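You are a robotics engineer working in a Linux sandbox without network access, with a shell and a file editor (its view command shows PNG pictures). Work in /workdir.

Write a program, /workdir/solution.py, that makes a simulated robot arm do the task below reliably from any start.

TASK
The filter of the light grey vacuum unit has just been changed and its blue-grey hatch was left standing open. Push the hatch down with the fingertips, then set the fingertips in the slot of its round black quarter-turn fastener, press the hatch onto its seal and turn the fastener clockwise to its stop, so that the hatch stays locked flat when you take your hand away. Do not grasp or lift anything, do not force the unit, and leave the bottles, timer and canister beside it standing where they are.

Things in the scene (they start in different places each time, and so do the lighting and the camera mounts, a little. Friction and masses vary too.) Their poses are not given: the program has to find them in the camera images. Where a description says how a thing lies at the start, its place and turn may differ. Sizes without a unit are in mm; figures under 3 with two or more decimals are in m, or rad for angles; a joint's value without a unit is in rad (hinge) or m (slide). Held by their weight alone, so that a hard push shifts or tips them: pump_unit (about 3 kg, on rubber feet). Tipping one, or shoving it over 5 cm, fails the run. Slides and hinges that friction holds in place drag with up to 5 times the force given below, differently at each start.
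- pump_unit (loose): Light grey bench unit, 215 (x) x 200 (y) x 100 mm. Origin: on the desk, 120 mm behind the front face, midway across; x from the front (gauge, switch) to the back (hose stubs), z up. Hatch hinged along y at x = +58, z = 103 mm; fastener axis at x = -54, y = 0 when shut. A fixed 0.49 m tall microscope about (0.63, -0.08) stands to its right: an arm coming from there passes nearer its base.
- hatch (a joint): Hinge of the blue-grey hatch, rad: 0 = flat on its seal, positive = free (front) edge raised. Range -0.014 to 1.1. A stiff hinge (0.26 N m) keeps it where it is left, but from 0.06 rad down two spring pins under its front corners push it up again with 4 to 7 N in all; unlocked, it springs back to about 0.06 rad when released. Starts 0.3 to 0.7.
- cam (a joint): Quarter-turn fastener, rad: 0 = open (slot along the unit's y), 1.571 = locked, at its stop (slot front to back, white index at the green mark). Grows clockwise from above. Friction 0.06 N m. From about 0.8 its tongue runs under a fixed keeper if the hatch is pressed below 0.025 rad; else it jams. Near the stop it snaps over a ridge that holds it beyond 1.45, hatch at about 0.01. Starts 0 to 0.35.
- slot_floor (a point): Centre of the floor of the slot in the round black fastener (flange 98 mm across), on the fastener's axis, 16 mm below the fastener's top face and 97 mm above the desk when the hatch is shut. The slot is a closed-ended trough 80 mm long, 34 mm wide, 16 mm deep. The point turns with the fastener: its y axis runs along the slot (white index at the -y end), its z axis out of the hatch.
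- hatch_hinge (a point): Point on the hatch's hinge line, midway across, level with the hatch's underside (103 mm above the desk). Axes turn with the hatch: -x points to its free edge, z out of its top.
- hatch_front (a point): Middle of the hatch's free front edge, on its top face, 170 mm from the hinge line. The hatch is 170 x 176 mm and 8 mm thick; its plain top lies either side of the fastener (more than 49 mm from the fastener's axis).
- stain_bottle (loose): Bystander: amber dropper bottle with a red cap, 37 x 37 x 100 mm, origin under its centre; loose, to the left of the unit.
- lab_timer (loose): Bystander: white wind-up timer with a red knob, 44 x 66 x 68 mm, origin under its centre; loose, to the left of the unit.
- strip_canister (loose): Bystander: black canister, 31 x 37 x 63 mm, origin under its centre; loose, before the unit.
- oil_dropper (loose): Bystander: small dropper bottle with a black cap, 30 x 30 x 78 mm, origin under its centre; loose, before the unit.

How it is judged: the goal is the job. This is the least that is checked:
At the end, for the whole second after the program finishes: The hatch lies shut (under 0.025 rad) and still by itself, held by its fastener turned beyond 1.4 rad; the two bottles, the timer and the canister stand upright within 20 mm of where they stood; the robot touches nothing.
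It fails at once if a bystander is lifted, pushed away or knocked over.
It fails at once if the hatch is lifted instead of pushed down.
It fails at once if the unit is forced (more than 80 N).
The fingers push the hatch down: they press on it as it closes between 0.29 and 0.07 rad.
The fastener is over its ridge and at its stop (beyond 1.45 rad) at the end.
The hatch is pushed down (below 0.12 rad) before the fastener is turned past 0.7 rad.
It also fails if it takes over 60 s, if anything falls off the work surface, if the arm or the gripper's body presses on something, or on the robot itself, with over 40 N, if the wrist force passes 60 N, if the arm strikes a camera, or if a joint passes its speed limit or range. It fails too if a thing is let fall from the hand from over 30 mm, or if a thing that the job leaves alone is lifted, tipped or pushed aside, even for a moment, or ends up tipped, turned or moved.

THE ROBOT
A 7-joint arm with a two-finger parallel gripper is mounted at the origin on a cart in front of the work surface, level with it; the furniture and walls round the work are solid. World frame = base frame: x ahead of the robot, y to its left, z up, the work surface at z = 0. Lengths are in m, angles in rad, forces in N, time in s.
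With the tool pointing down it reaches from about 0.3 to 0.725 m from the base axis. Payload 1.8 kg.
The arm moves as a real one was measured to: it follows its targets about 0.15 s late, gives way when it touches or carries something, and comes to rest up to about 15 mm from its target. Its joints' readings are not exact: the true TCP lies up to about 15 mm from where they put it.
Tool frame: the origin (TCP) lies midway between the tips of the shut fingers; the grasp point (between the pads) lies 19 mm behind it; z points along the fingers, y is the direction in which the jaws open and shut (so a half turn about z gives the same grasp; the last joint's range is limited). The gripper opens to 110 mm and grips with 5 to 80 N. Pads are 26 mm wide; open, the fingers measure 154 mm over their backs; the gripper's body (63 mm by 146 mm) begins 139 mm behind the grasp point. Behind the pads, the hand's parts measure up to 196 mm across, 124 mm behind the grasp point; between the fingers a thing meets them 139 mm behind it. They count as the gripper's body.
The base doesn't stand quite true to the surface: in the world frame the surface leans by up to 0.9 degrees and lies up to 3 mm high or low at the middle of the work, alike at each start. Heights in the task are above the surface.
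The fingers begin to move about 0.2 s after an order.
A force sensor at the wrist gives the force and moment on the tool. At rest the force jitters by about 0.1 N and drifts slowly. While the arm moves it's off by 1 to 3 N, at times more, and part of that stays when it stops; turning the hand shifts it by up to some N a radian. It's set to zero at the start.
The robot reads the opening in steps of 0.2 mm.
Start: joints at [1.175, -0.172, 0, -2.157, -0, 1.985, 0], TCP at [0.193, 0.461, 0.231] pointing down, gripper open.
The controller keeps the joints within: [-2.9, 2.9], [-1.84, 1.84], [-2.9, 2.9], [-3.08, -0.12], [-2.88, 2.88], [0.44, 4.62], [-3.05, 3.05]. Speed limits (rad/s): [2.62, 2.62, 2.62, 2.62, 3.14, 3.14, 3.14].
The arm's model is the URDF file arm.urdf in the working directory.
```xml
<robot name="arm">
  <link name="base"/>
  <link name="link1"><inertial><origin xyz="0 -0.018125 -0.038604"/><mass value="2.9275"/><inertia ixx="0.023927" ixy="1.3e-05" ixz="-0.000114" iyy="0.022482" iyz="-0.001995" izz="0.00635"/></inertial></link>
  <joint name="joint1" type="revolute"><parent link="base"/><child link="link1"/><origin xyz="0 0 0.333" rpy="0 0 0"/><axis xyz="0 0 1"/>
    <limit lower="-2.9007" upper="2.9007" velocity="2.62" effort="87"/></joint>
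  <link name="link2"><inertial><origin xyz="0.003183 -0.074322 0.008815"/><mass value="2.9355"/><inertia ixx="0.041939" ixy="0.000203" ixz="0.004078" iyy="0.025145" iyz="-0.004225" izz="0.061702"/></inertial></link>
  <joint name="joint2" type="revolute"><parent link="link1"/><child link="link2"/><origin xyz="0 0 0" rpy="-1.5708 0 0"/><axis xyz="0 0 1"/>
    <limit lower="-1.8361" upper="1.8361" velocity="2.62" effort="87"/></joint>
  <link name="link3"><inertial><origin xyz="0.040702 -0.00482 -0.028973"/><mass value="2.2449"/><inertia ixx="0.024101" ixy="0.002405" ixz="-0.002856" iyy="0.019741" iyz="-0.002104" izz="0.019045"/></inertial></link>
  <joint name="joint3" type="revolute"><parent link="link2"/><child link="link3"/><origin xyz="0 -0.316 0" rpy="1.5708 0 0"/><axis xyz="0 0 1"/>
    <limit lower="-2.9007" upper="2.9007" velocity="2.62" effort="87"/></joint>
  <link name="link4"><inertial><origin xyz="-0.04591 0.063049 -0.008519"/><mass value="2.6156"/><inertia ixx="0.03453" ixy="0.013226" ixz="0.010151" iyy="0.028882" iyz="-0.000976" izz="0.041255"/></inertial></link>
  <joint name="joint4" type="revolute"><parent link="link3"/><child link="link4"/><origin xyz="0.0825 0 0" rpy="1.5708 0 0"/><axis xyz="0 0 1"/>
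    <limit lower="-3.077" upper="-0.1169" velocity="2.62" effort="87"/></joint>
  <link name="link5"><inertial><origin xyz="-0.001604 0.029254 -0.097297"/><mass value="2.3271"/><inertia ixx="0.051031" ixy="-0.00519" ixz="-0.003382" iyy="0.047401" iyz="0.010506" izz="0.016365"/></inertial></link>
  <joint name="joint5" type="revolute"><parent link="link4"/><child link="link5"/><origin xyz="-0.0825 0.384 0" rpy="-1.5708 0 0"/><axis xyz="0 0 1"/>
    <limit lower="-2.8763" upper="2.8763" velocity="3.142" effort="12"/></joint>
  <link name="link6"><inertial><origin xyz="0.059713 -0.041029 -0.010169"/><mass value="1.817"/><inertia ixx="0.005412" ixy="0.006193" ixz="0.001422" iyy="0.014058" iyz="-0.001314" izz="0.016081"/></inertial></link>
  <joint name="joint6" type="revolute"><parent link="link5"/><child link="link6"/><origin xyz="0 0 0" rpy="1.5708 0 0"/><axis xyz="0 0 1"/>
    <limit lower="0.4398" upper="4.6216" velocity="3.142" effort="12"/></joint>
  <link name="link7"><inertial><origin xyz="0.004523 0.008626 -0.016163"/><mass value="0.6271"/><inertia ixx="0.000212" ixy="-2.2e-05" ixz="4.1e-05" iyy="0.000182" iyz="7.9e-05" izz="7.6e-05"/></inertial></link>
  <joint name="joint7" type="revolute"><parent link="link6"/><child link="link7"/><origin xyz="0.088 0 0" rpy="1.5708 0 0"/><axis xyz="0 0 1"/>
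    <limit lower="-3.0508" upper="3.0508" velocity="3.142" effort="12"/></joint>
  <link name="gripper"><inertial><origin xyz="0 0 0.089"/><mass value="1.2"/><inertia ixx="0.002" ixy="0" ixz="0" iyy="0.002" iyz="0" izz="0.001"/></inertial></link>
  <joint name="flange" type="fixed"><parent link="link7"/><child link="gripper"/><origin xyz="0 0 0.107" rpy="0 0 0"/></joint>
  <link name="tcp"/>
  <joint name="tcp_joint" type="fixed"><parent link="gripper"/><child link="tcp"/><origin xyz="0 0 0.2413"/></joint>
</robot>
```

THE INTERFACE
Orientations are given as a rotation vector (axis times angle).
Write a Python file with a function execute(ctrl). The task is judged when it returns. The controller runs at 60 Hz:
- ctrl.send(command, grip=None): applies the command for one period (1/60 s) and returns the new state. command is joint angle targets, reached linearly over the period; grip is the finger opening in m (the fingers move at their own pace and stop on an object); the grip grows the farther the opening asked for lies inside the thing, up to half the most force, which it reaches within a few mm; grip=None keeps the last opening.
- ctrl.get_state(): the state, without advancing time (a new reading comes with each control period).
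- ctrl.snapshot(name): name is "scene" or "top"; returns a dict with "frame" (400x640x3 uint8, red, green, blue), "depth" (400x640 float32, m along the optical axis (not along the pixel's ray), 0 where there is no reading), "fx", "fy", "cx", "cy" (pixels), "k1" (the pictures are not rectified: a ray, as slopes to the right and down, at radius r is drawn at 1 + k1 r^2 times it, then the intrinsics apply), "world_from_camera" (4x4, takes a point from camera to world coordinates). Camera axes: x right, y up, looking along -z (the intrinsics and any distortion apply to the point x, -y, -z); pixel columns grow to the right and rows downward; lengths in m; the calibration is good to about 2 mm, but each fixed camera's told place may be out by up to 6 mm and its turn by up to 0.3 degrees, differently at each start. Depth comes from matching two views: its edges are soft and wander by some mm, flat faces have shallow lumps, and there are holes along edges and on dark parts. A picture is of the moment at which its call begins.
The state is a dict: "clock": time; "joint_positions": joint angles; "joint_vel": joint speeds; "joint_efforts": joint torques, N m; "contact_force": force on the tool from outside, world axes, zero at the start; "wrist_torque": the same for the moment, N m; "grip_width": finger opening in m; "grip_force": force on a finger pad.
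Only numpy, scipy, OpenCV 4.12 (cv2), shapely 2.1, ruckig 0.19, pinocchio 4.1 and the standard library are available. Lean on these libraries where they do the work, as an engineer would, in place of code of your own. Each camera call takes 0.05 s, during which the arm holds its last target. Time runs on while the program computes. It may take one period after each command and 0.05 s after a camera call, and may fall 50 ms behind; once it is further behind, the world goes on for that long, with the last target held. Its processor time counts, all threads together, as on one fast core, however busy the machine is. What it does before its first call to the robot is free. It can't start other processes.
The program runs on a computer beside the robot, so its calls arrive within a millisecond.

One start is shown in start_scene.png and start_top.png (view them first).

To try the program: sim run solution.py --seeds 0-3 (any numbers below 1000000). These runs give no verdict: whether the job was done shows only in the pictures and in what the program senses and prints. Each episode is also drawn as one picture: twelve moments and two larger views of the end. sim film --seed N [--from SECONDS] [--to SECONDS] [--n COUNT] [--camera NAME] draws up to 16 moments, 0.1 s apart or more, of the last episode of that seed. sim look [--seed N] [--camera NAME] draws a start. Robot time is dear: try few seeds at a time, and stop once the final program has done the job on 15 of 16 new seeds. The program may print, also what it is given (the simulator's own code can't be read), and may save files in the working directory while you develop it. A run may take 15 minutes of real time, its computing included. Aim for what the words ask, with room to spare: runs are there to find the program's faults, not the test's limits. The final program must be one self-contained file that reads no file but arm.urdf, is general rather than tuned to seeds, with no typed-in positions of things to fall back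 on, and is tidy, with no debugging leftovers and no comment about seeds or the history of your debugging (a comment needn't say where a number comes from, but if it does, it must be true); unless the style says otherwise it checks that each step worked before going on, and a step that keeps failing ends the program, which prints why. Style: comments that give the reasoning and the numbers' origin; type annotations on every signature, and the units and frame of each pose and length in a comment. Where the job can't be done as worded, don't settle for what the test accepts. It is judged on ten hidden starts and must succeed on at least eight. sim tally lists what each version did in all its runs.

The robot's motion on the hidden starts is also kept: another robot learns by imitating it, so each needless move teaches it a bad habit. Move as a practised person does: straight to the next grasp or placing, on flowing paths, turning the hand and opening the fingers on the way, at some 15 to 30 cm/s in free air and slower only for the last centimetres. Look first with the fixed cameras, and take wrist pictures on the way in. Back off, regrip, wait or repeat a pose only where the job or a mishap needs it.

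View /workdir/start_scene.png

View /workdir/start_top.png

```bash
cd /workdir; ls -la; sim --help; cat arm.urdf | head -5; nproc; python -V
```

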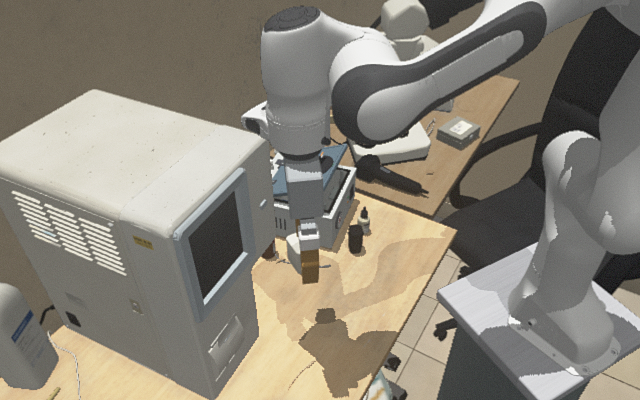

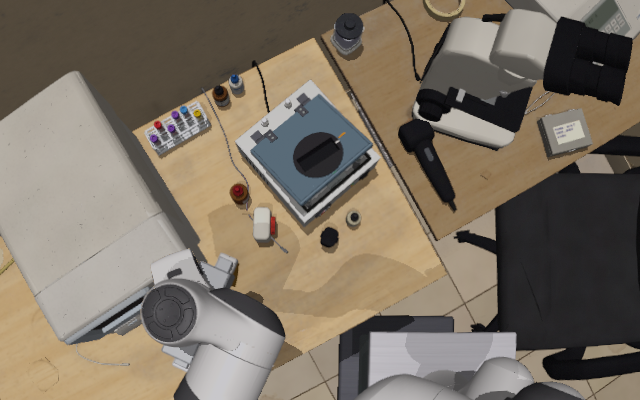

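```text
total 760
drwxr-xr-x  3 agent agent   4096 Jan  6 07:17 .
drwxr-xr-x 23 root  root    4096 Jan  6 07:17 ..
-rw-r--r--  1 agent agent   3548 Jan  1  1970 arm.urdf
drwxr-xr-x  2 agent agent   4096 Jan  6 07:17 pics
-rw-r--r--  1 agent agent 443788 Jan  1  1970 start_scene.png
-rw-r--r--  1 agent agent 311619 Jan  1  1970 start_top.png
usage: sim [-h] {run,look,film,tally} ...

positional arguments:
  {run,look,film,tally}

options:
  -h, --help            show this help message and exit
<robot name="arm">
  <link name="base"/>
  <link name="link1"><inertial><origin xyz="0 -0.018125 -0.038604"/><mass value="2.9275"/><inertia ixx="0.023927" ixy="1.3e-05" ixz="-0.000114" iyy="0.022482" iyz="-0.001995" izz="0.00635"/></inertial></link>
  <joint name="joint1" type="revolute"><parent link="base"/><child link="link1"/><origin xyz="0 0 0.333" rpy="0 0 0"/><axis xyz="0 0 1"/>
    <limit lower="-2.9007" upper="2.9007" velocity="2.62" effort="87"/></joint>
4
Python 3.13.15
```

```bash
cd /workdir; ls pics; sim run --help; sim look --help; sim film --help; sim tally; python -c "import matplotlib" 
```

```bash
cd /workdir; mkdir -p data; cat > grab.py <<'E'
import pickle, numpy as np, time, os
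def execute(ctrl):
    d={n:ctrl.snapshot(n) for n in ("top","scene")}
    d['top2']=ctrl.snapshot('top')
    d['state']=ctrl.get_state()
    import hashlib
    h=hashlib.md5(d['top']['world_from_camera'].tobytes()).hexdigest()[:6]
    pickle.dump(d,open(f'/workdir/data/g_{h}.pkl','wb'))
    print(h,d['state'])
    for n in ('top','scene'):
        print({k:v for k,v in d[n].items() if k not in('frame','depth')})
E
sim run grab.py --seeds 0-7
```

```text
usage: sim run [-h] [--seeds SEEDS] [--film] program

positional arguments:
  program

options:
  -h, --help     show this help message and exit
  --seeds SEEDS
  --film
usage: sim look [-h] [--seed SEED] [--camera CAMERA]

options:
  -h, --help       show this help message and exit
  --seed SEED
  --camera CAMERA
usage: sim film [-h] [--seed SEED] [--from START] [--to STOP] [--n N]
                [--camera CAMERA]

options:
  -h, --help       show this help message and exit
  --seed SEED
  --from START
  --to STOP
  --n N
  --camera CAMERA
no runs yet
Traceback (most recent call last):
  File "<string>", line 1, in <module>
    import matplotlib
ModuleNotFoundError: No module named 'matplotlib'
```

```text
seed 0: ran (1.45 s)
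  peaks (forces smoothed over 0.04 s; joint_speed as a share of its limit): {'wrist_N': 0.04, 'joint_speed': 0.0}
  printed:
    de38e6 {'clock': 0.15, 'joint_positions': array([ 1.17499450e+00, -1.67887693e-01,  9.11213875e-06, -2.15612734e+00,
           -5.14470959e-06,  1.98541413e+00,  1.22766121e-05]), 'joint_vel': array([-9.24782936e-04, -8.96411578e-05,  6.02960952e-04, -3.25144204e-04,
            1.55234184e-03,  2.09190191e-03, -9.55638042e-04]), 'joint_efforts': array([ -0.13038878, -27.95175644,  -0.32307743,  25.53881308,
             0.72586724,   2.68465064,  -0.07605214]), 'contact_force': array([ 0.03118215,  0.04521121, -0.01776284]), 'wrist_torque': array([-0.00098358, -0.01150098, -0.00297911]), 'grip_force': 0.0, 'grip_width': 0.11046600000000001}
    {'fx': 699.0205514275782, 'fy': 699.0205514275782, 'cx': 307.32202812215735, 'cy': 209.09805227897903, 'k1': -0.31835809327106396, 'world_from_camera': array([[ 0.00263633,  0.98888181, -0.14868022,  0.21650225],
           [-0.99999076,  0.00311176,  0.00296513,  0.33065753],
           [ 0.00339482,  0.14867103,  0.98888088,  1.44394153],
           [ 0.        ,  0.        ,  0.        ,  1.        ]])}
    {'fx': 509.3630378568578, 'fy': 509.3630378568578, 'cx': 323.6676166988427, 'cy': 193.35295529897158, 'k1': 0.01397294213388797, 'world_from_camera': array([[-0.52024074,  0.55814647, -0.64639159, -0.33628596],
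           [-0.85382742, -0.3559863 ,  0.37980586,  0.71542593],
           [-0.01811925,  0.74949734,  0.66175934,  0.8727589 ],
           [ 0.        ,  0.        ,  0.        ,  1.        ]])}
seed 1: ran (1.45 s)
  peaks (forces smoothed over 0.04 s; joint_speed as a share of its limit): {'wrist_N': 0.04, 'joint_speed': 0.0}
  printed:
    e125a9 {'clock': 0.15, 'joint_positions': array([ 1.17499870e+00, -1.67885965e-01, -1.53978346e-06, -2.15612530e+00,
           -1.83266826e-05,  1.98539733e+00,  5.04177066e-07]), 'joint_vel': array([-4.60530747e-05, -1.41021033e-03, -6.86211562e-04,  7.38635532e-04,
           -8.81535193e-04,  8.31204398e-04,  4.23554796e-04]), 'joint_efforts': array([ -0.12959921, -27.94622059,  -0.30421282,  25.51955276,
             0.73720277,   2.68466334,  -0.06219882]), 'contact_force': array([0.05477397, 0.01478398, 0.02057732]), 'wrist_torque': array([-0.00687412,  0.00160014, -0.00895126]), 'grip_force': 0.0, 'grip_width': 0.11046600000000001}
    {'fx': 699.0205514275782, 'fy': 699.0205514275782, 'cx': 307.32202812215735, 'cy': 209.09805227897903, 'k1': -0.31835809327106396, 'world_from_camera': array([[-0.01913179,  0.99205742, -0.12432238,  0.21625248],
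           [-0.99980167, -0.01829514,  0.00786794,  0.31996126],
           [ 0.00553095,  0.12444825,  0.99221068,  1.43947272],
           [ 0.        ,  0.        ,  0.        ,  1.        ]])}
    {'fx': 509.3630378568578, 'fy': 509.3630378568578, 'cx': 323.6676166988427, 'cy': 193.35295529897158, 'k1': 0.01397294213388797, 'world_from_camera': array([[-0.48189845,  0.57589829, -0.66039007, -0.3200997 ],
           [-0.87622626, -0.31775426,  0.3622979 ,  0.73381408],
           [-0.00119501,  0.75324192,  0.65774249,  0.87531073],
           [ 0.        ,  0.        ,  0.        ,  1.        ]])}
seed 2: ran (1.45 s)
  peaks (forces smoothed over 0.04 s; joint_speed as a share of its limit): {'wrist_N': 0.04, 'joint_speed': 0.0}
  printed:
    2dc78b {'clock': 0.15, 'joint_positions': array([ 1.17500389e+00, -1.67874244e-01,  1.31840938e-06, -2.15613372e+00,
           -5.31557958e-06,  1.98540444e+00, -4.42943550e-06]), 'joint_vel': array([ 9.47662680e-04, -3.80581500e-04,  1.15111101e-03, -2.40789149e-04,
           -7.00318729e-04, -7.25011209e-05, -4.38996475e-04]), 'joint_efforts': array([ -0.13993989, -27.95340479,  -0.33021558,  25.52593223,
             0.73496894,   2.68100942,  -0.0455689 ]), 'contact_force': array([-0.01172258,  0.00211111,  0.0145564 ]), 'wrist_torque': array([ 0.00014388, -0.00717028,  0.00033651]), 'grip_force': 0.0, 'grip_width': 0.11046600000000001}
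    {'fx': 699.0205514275782, 'fy': 699.0205514275782, 'cx': 307.32202812215735, 'cy': 209.09805227897903, 'k1': -0.31835809327106396, 'world_from_camera': array([[-0.02918508,  0.98906399, -0.14457062,  0.20269235],
           [-0.99955721, -0.02971669, -0.00151865,  0.31247338],
           [-0.0057982 ,  0.14446228,  0.98949332,  1.46843048],
           [ 0.        ,  0.        ,  0.        ,  1.        ]])}
    {'fx': 509.3630378568578, 'fy': 509.3630378568578, 'cx': 323.6676166988427, 'cy': 193.35295529897158, 'k1': 0.01397294213388797, 'world_from_camera': array([[-0.49113249,  0.57849953, -0.65125047, -0.34090093],
           [-0.87107619, -0.32282377,  0.37015008,  0.71513689],
           [ 0.00389252,  0.74908151,  0.66246641,  0.88137839],
           [ 0.        ,  0.        ,  0.        ,  1.        ]])}
seed 3: ran (1.45 s)
  peaks (forces smoothed over 0.04 s; joint_speed as a share of its limit): {'wrist_N': 0.04, 'joint_speed': 0.0}
  printed:
    39d32b {'clock': 0.15, 'joint_positions': array([ 1.17500064e+00, -1.67874528e-01,  3.79867576e-06, -2.15613203e+00,
            1.80068378e-06,  1.98538866e+00, -6.57657930e-06]), 'joint_vel': array([ 0.00067445, -0.00026447,  0.00158278, -0.00074344, -0.00072207,
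            0.0005057 , -0.0002114 ]), 'joint_efforts': array([ -0.14531337, -27.94744839,  -0.31207673,  25.51913838,
             0.71391715,   2.69527483,  -0.07245491]), 'contact_force': array([ 0.02454072, -0.02435355, -0.02992069]), 'wrist_torque': array([ 0.01496384,  0.00897796, -0.00567486]), 'grip_force': 0.0, 'grip_width': 0.11046600000000001}
    {'fx': 699.0205514275782, 'fy': 699.0205514275782, 'cx': 307.32202812215735, 'cy': 209.09805227897903, 'k1': -0.31835809327106396, 'world_from_camera': array([[-1.24224868e-02,  9.91226779e-01, -1.31587057e-01,
             2.17912883e-01],
           [-9.99918098e-01, -1.27196004e-02, -1.41760998e-03,
             3.12040756e-01],
           [-3.07890776e-03,  1.31558669e-01,  9.91303605e-01,
             1.46325943e+00],
           [ 0.00000000e+00,  0.00000000e+00,  0.00000000e+00,
             1.00000000e+00]])}
    {'fx': 509.3630378568578, 'fy': 509.3630378568578, 'cx': 323.6676166988427, 'cy': 193.35295529897158, 'k1': 0.01397294213388797, 'world_from_camera': array([[-0.466328  ,  0.59239839, -0.65696449, -0.33132339],
           [-0.88431933, -0.29308436,  0.36342932,  0.72681839],
           [ 0.02274893,  0.75044367,  0.6605428 ,  0.88557201],
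           [ 0.        ,  0.        ,  0.        ,  1.        ]])}
seed 4: ran (1.45 s)
  peaks (forces smoothed over 0.04 s; joint_speed as a share of its limit): {'wrist_N': 0.04, 'joint_speed': 0.0}
  printed:
    fc9c43 {'clock': 0.15, 'joint_positions': array([ 1.17501055e+00, -1.67886949e-01,  1.89926736e-06, -2.15613018e+00,
           -8.86629159e-07,  1.98539845e+00, -7.29076671e-06]), 'joint_vel': array([ 0.00176852, -0.00097595,  0.00088783,  0.0003973 ,  0.00053207,
            0.00111171,  0.00056673]), 'joint_efforts': array([ -0.12664784, -27.94720187,  -0.31160437,  25.52933666,
             0.73171414,   2.69595705,  -0.05736083]), 'contact_force': array([ 0.09785673, -0.03787299,  0.09270688]), 'wrist_torque': array([-0.01871295,  0.00274604, -0.00955097]), 'grip_force': 0.0, 'grip_width': 0.11046600000000001}
    {'fx': 699.0205514275782, 'fy': 699.0205514275782, 'cx': 307.32202812215735, 'cy': 209.09805227897903, 'k1': -0.31835809327106396, 'world_from_camera': array([[-0.03261668,  0.98807369, -0.15048763,  0.21842276],
           [-0.99945341, -0.03143261,  0.01024085,  0.31816366],
           [ 0.00538849,  0.1507394 ,  0.98855885,  1.43606008],
           [ 0.        ,  0.        ,  0.        ,  1.        ]])}
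    {'fx': 509.3630378568578, 'fy': 509.3630378568578, 'cx': 323.6676166988427, 'cy': 193.35295529897158, 'k1': 0.01397294213388797, 'world_from_camera': array([[-0.4967711 ,  0.58348744, -0.64246469, -0.32476877],
           [-0.8678261 , -0.32559198,  0.3753235 ,  0.73764255],
           [ 0.0098152 ,  0.74399749,  0.66811031,  0.89698832],
           [ 0.        ,  0.        ,  0.        ,  1.        ]])}
seed 5: ran (1.45 s)
  peaks (forces smoothed over 0.04 s; joint_speed as a share of its limit): {'wrist_N': 0.04, 'joint_speed': 0.0}
  printed:
    0765c2 {'clock': 0.15, 'joint_positions': array([ 1.17500468e+00, -1.67890918e-01, -1.66801927e-06, -2.15613586e+00,
            3.35025354e-06,  1.98538391e+00, -6.25880287e-06]), 'joint_vel': array([ 1.15193129e-04,  8.75734806e-04,  1.74070486e-03, -3.75081001e-04,
           -2.43716881e-05,  4.98939176e-04, -4.24246556e-05]), 'joint_efforts': array([ -0.13924236, -27.95525559,  -0.31489788,  25.51504808,
             0.72452621,   2.68536184,  -0.07503825]), 'contact_force': array([-0.02526972, -0.09021815,  0.05437421]), 'wrist_torque': array([-0.01309211, -0.00345784,  0.00322906]), 'grip_force': 0.0, 'grip_width': 0.11046600000000001}
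    {'fx': 699.0205514275782, 'fy': 699.0205514275782, 'cx': 307.32202812215735, 'cy': 209.09805227897903, 'k1': -0.31835809327106396, 'world_from_camera': array([[-0.01968629,  0.98754998, -0.15606888,  0.19301662],
           [-0.99980336, -0.01907273,  0.00542807,  0.31838636],
           [ 0.00238383,  0.15614504,  0.98773126,  1.46621611],
           [ 0.        ,  0.        ,  0.        ,  1.        ]])}
    {'fx': 509.3630378568578, 'fy': 509.3630378568578, 'cx': 323.6676166988427, 'cy': 193.35295529897158, 'k1': 0.01397294213388797, 'world_from_camera': array([[-0.48946212,  0.55314107, -0.67413782, -0.32937607],
           [-0.87200944, -0.31502258,  0.37464693,  0.74308727],
           [-0.00513603,  0.77123001,  0.63653585,  0.87395066],
           [ 0.        ,  0.        ,  0.        ,  1.        ]])}
seed 6: ran (1.45 s)
  peaks (forces smoothed over 0.04 s; joint_speed as a share of its limit): {'wrist_N': 0.04, 'joint_speed': 0.0}
  printed:
    593742 {'clock': 0.15, 'joint_positions': array([ 1.17500041e+00, -1.67884188e-01, -6.79819397e-06, -2.15612652e+00,
            3.38599679e-06,  1.98540813e+00,  3.01080692e-06]), 'joint_vel': array([-8.48542623e-04,  2.94348616e-04, -2.28313399e-04, -1.57945637e-05,
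            2.99549041e-04, -5.86933527e-04, -9.46555652e-05]), 'joint_efforts': array([ -0.13357903, -27.95359368,  -0.31840488,  25.51421298,
             0.72781037,   2.69306024,  -0.04600418]), 'contact_force': array([ 0.07291022, -0.00630212, -0.03827619]), 'wrist_torque': array([-0.00660913,  0.00675776,  0.00256255]), 'grip_force': 0.0, 'grip_width': 0.11046600000000001}
    {'fx': 699.0205514275782, 'fy': 699.0205514275782, 'cx': 307.32202812215735, 'cy': 209.09805227897903, 'k1': -0.31835809327106396, 'world_from_camera': array([[ 2.36883615e-02,  9.89708917e-01, -1.41120942e-01,
             2.00801837e-01],
           [-9.99719365e-01,  2.34186485e-02, -3.57188961e-03,
             2.99663835e-01],
           [-2.30269267e-04,  1.41165950e-01,  9.89985920e-01,
             1.46709280e+00],
           [ 0.00000000e+00,  0.00000000e+00,  0.00000000e+00,
             1.00000000e+00]])}
    {'fx': 509.3630378568578, 'fy': 509.3630378568578, 'cx': 323.6676166988427, 'cy': 193.35295529897158, 'k1': 0.01397294213388797, 'world_from_camera': array([[-0.51068625,  0.56039337, -0.65204204, -0.31841285],
           [-0.8596645 , -0.3445428 ,  0.37718325,  0.74333068],
           [-0.0132854 ,  0.7531597 ,  0.65770356,  0.89796938],
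           [ 0.        ,  0.        ,  0.        ,  1.        ]])}
seed 7: ran (1.45 s)
  peaks (forces smoothed over 0.04 s; joint_speed as a share of its limit): {'wrist_N': 0.04, 'joint_speed': 0.0}
  printed:
    1476f3 {'clock': 0.15, 'joint_positions': array([ 1.17500973e+00, -1.67888302e-01, -6.83800210e-08, -2.15613574e+00,
           -9.17377601e-06,  1.98539796e+00,  9.77614308e-06]), 'joint_vel': array([ 3.95151043e-04, -2.02078459e-04, -1.53568717e-05,  7.72085305e-04,
           -4.72349237e-05, -1.99625717e-04,  1.32618292e-04]), 'joint_efforts': array([ -0.1316741 , -27.9488608 ,  -0.32864292,  25.52639984,
             0.72613963,   2.71391951,  -0.05713454]), 'contact_force': array([ 0.01875086, -0.02528827, -0.08538455]), 'wrist_torque': array([ 0.00470986, -0.00190654,  0.00020613]), 'grip_force': 0.0, 'grip_width': 0.11046600000000001}
    {'fx': 699.0205514275782, 'fy': 699.0205514275782, 'cx': 307.32202812215735, 'cy': 209.09805227897903, 'k1': -0.31835809327106396, 'world_from_camera': array([[-0.01550009,  0.99116781, -0.13170469,  0.21755335],
           [-0.99952633, -0.01185715,  0.02839939,  0.3288827 ],
           [ 0.02658692,  0.1320825 ,  0.99088211,  1.43617496],
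           [ 0.        ,  0.        ,  0.        ,  1.        ]])}
    {'fx': 509.3630378568578, 'fy': 509.3630378568578, 'cx': 323.6676166988427, 'cy': 193.35295529897158, 'k1': 0.01397294213388797, 'world_from_camera': array([[-0.49429938,  0.54704507, -0.67558109, -0.35023383],
           [-0.86926441, -0.31721432,  0.37914965,  0.72209051],
           [-0.00689205,  0.77467204,  0.63232566,  0.86978511],
           [ 0.        ,  0.        ,  0.        ,  1.        ]])}
8 run
```

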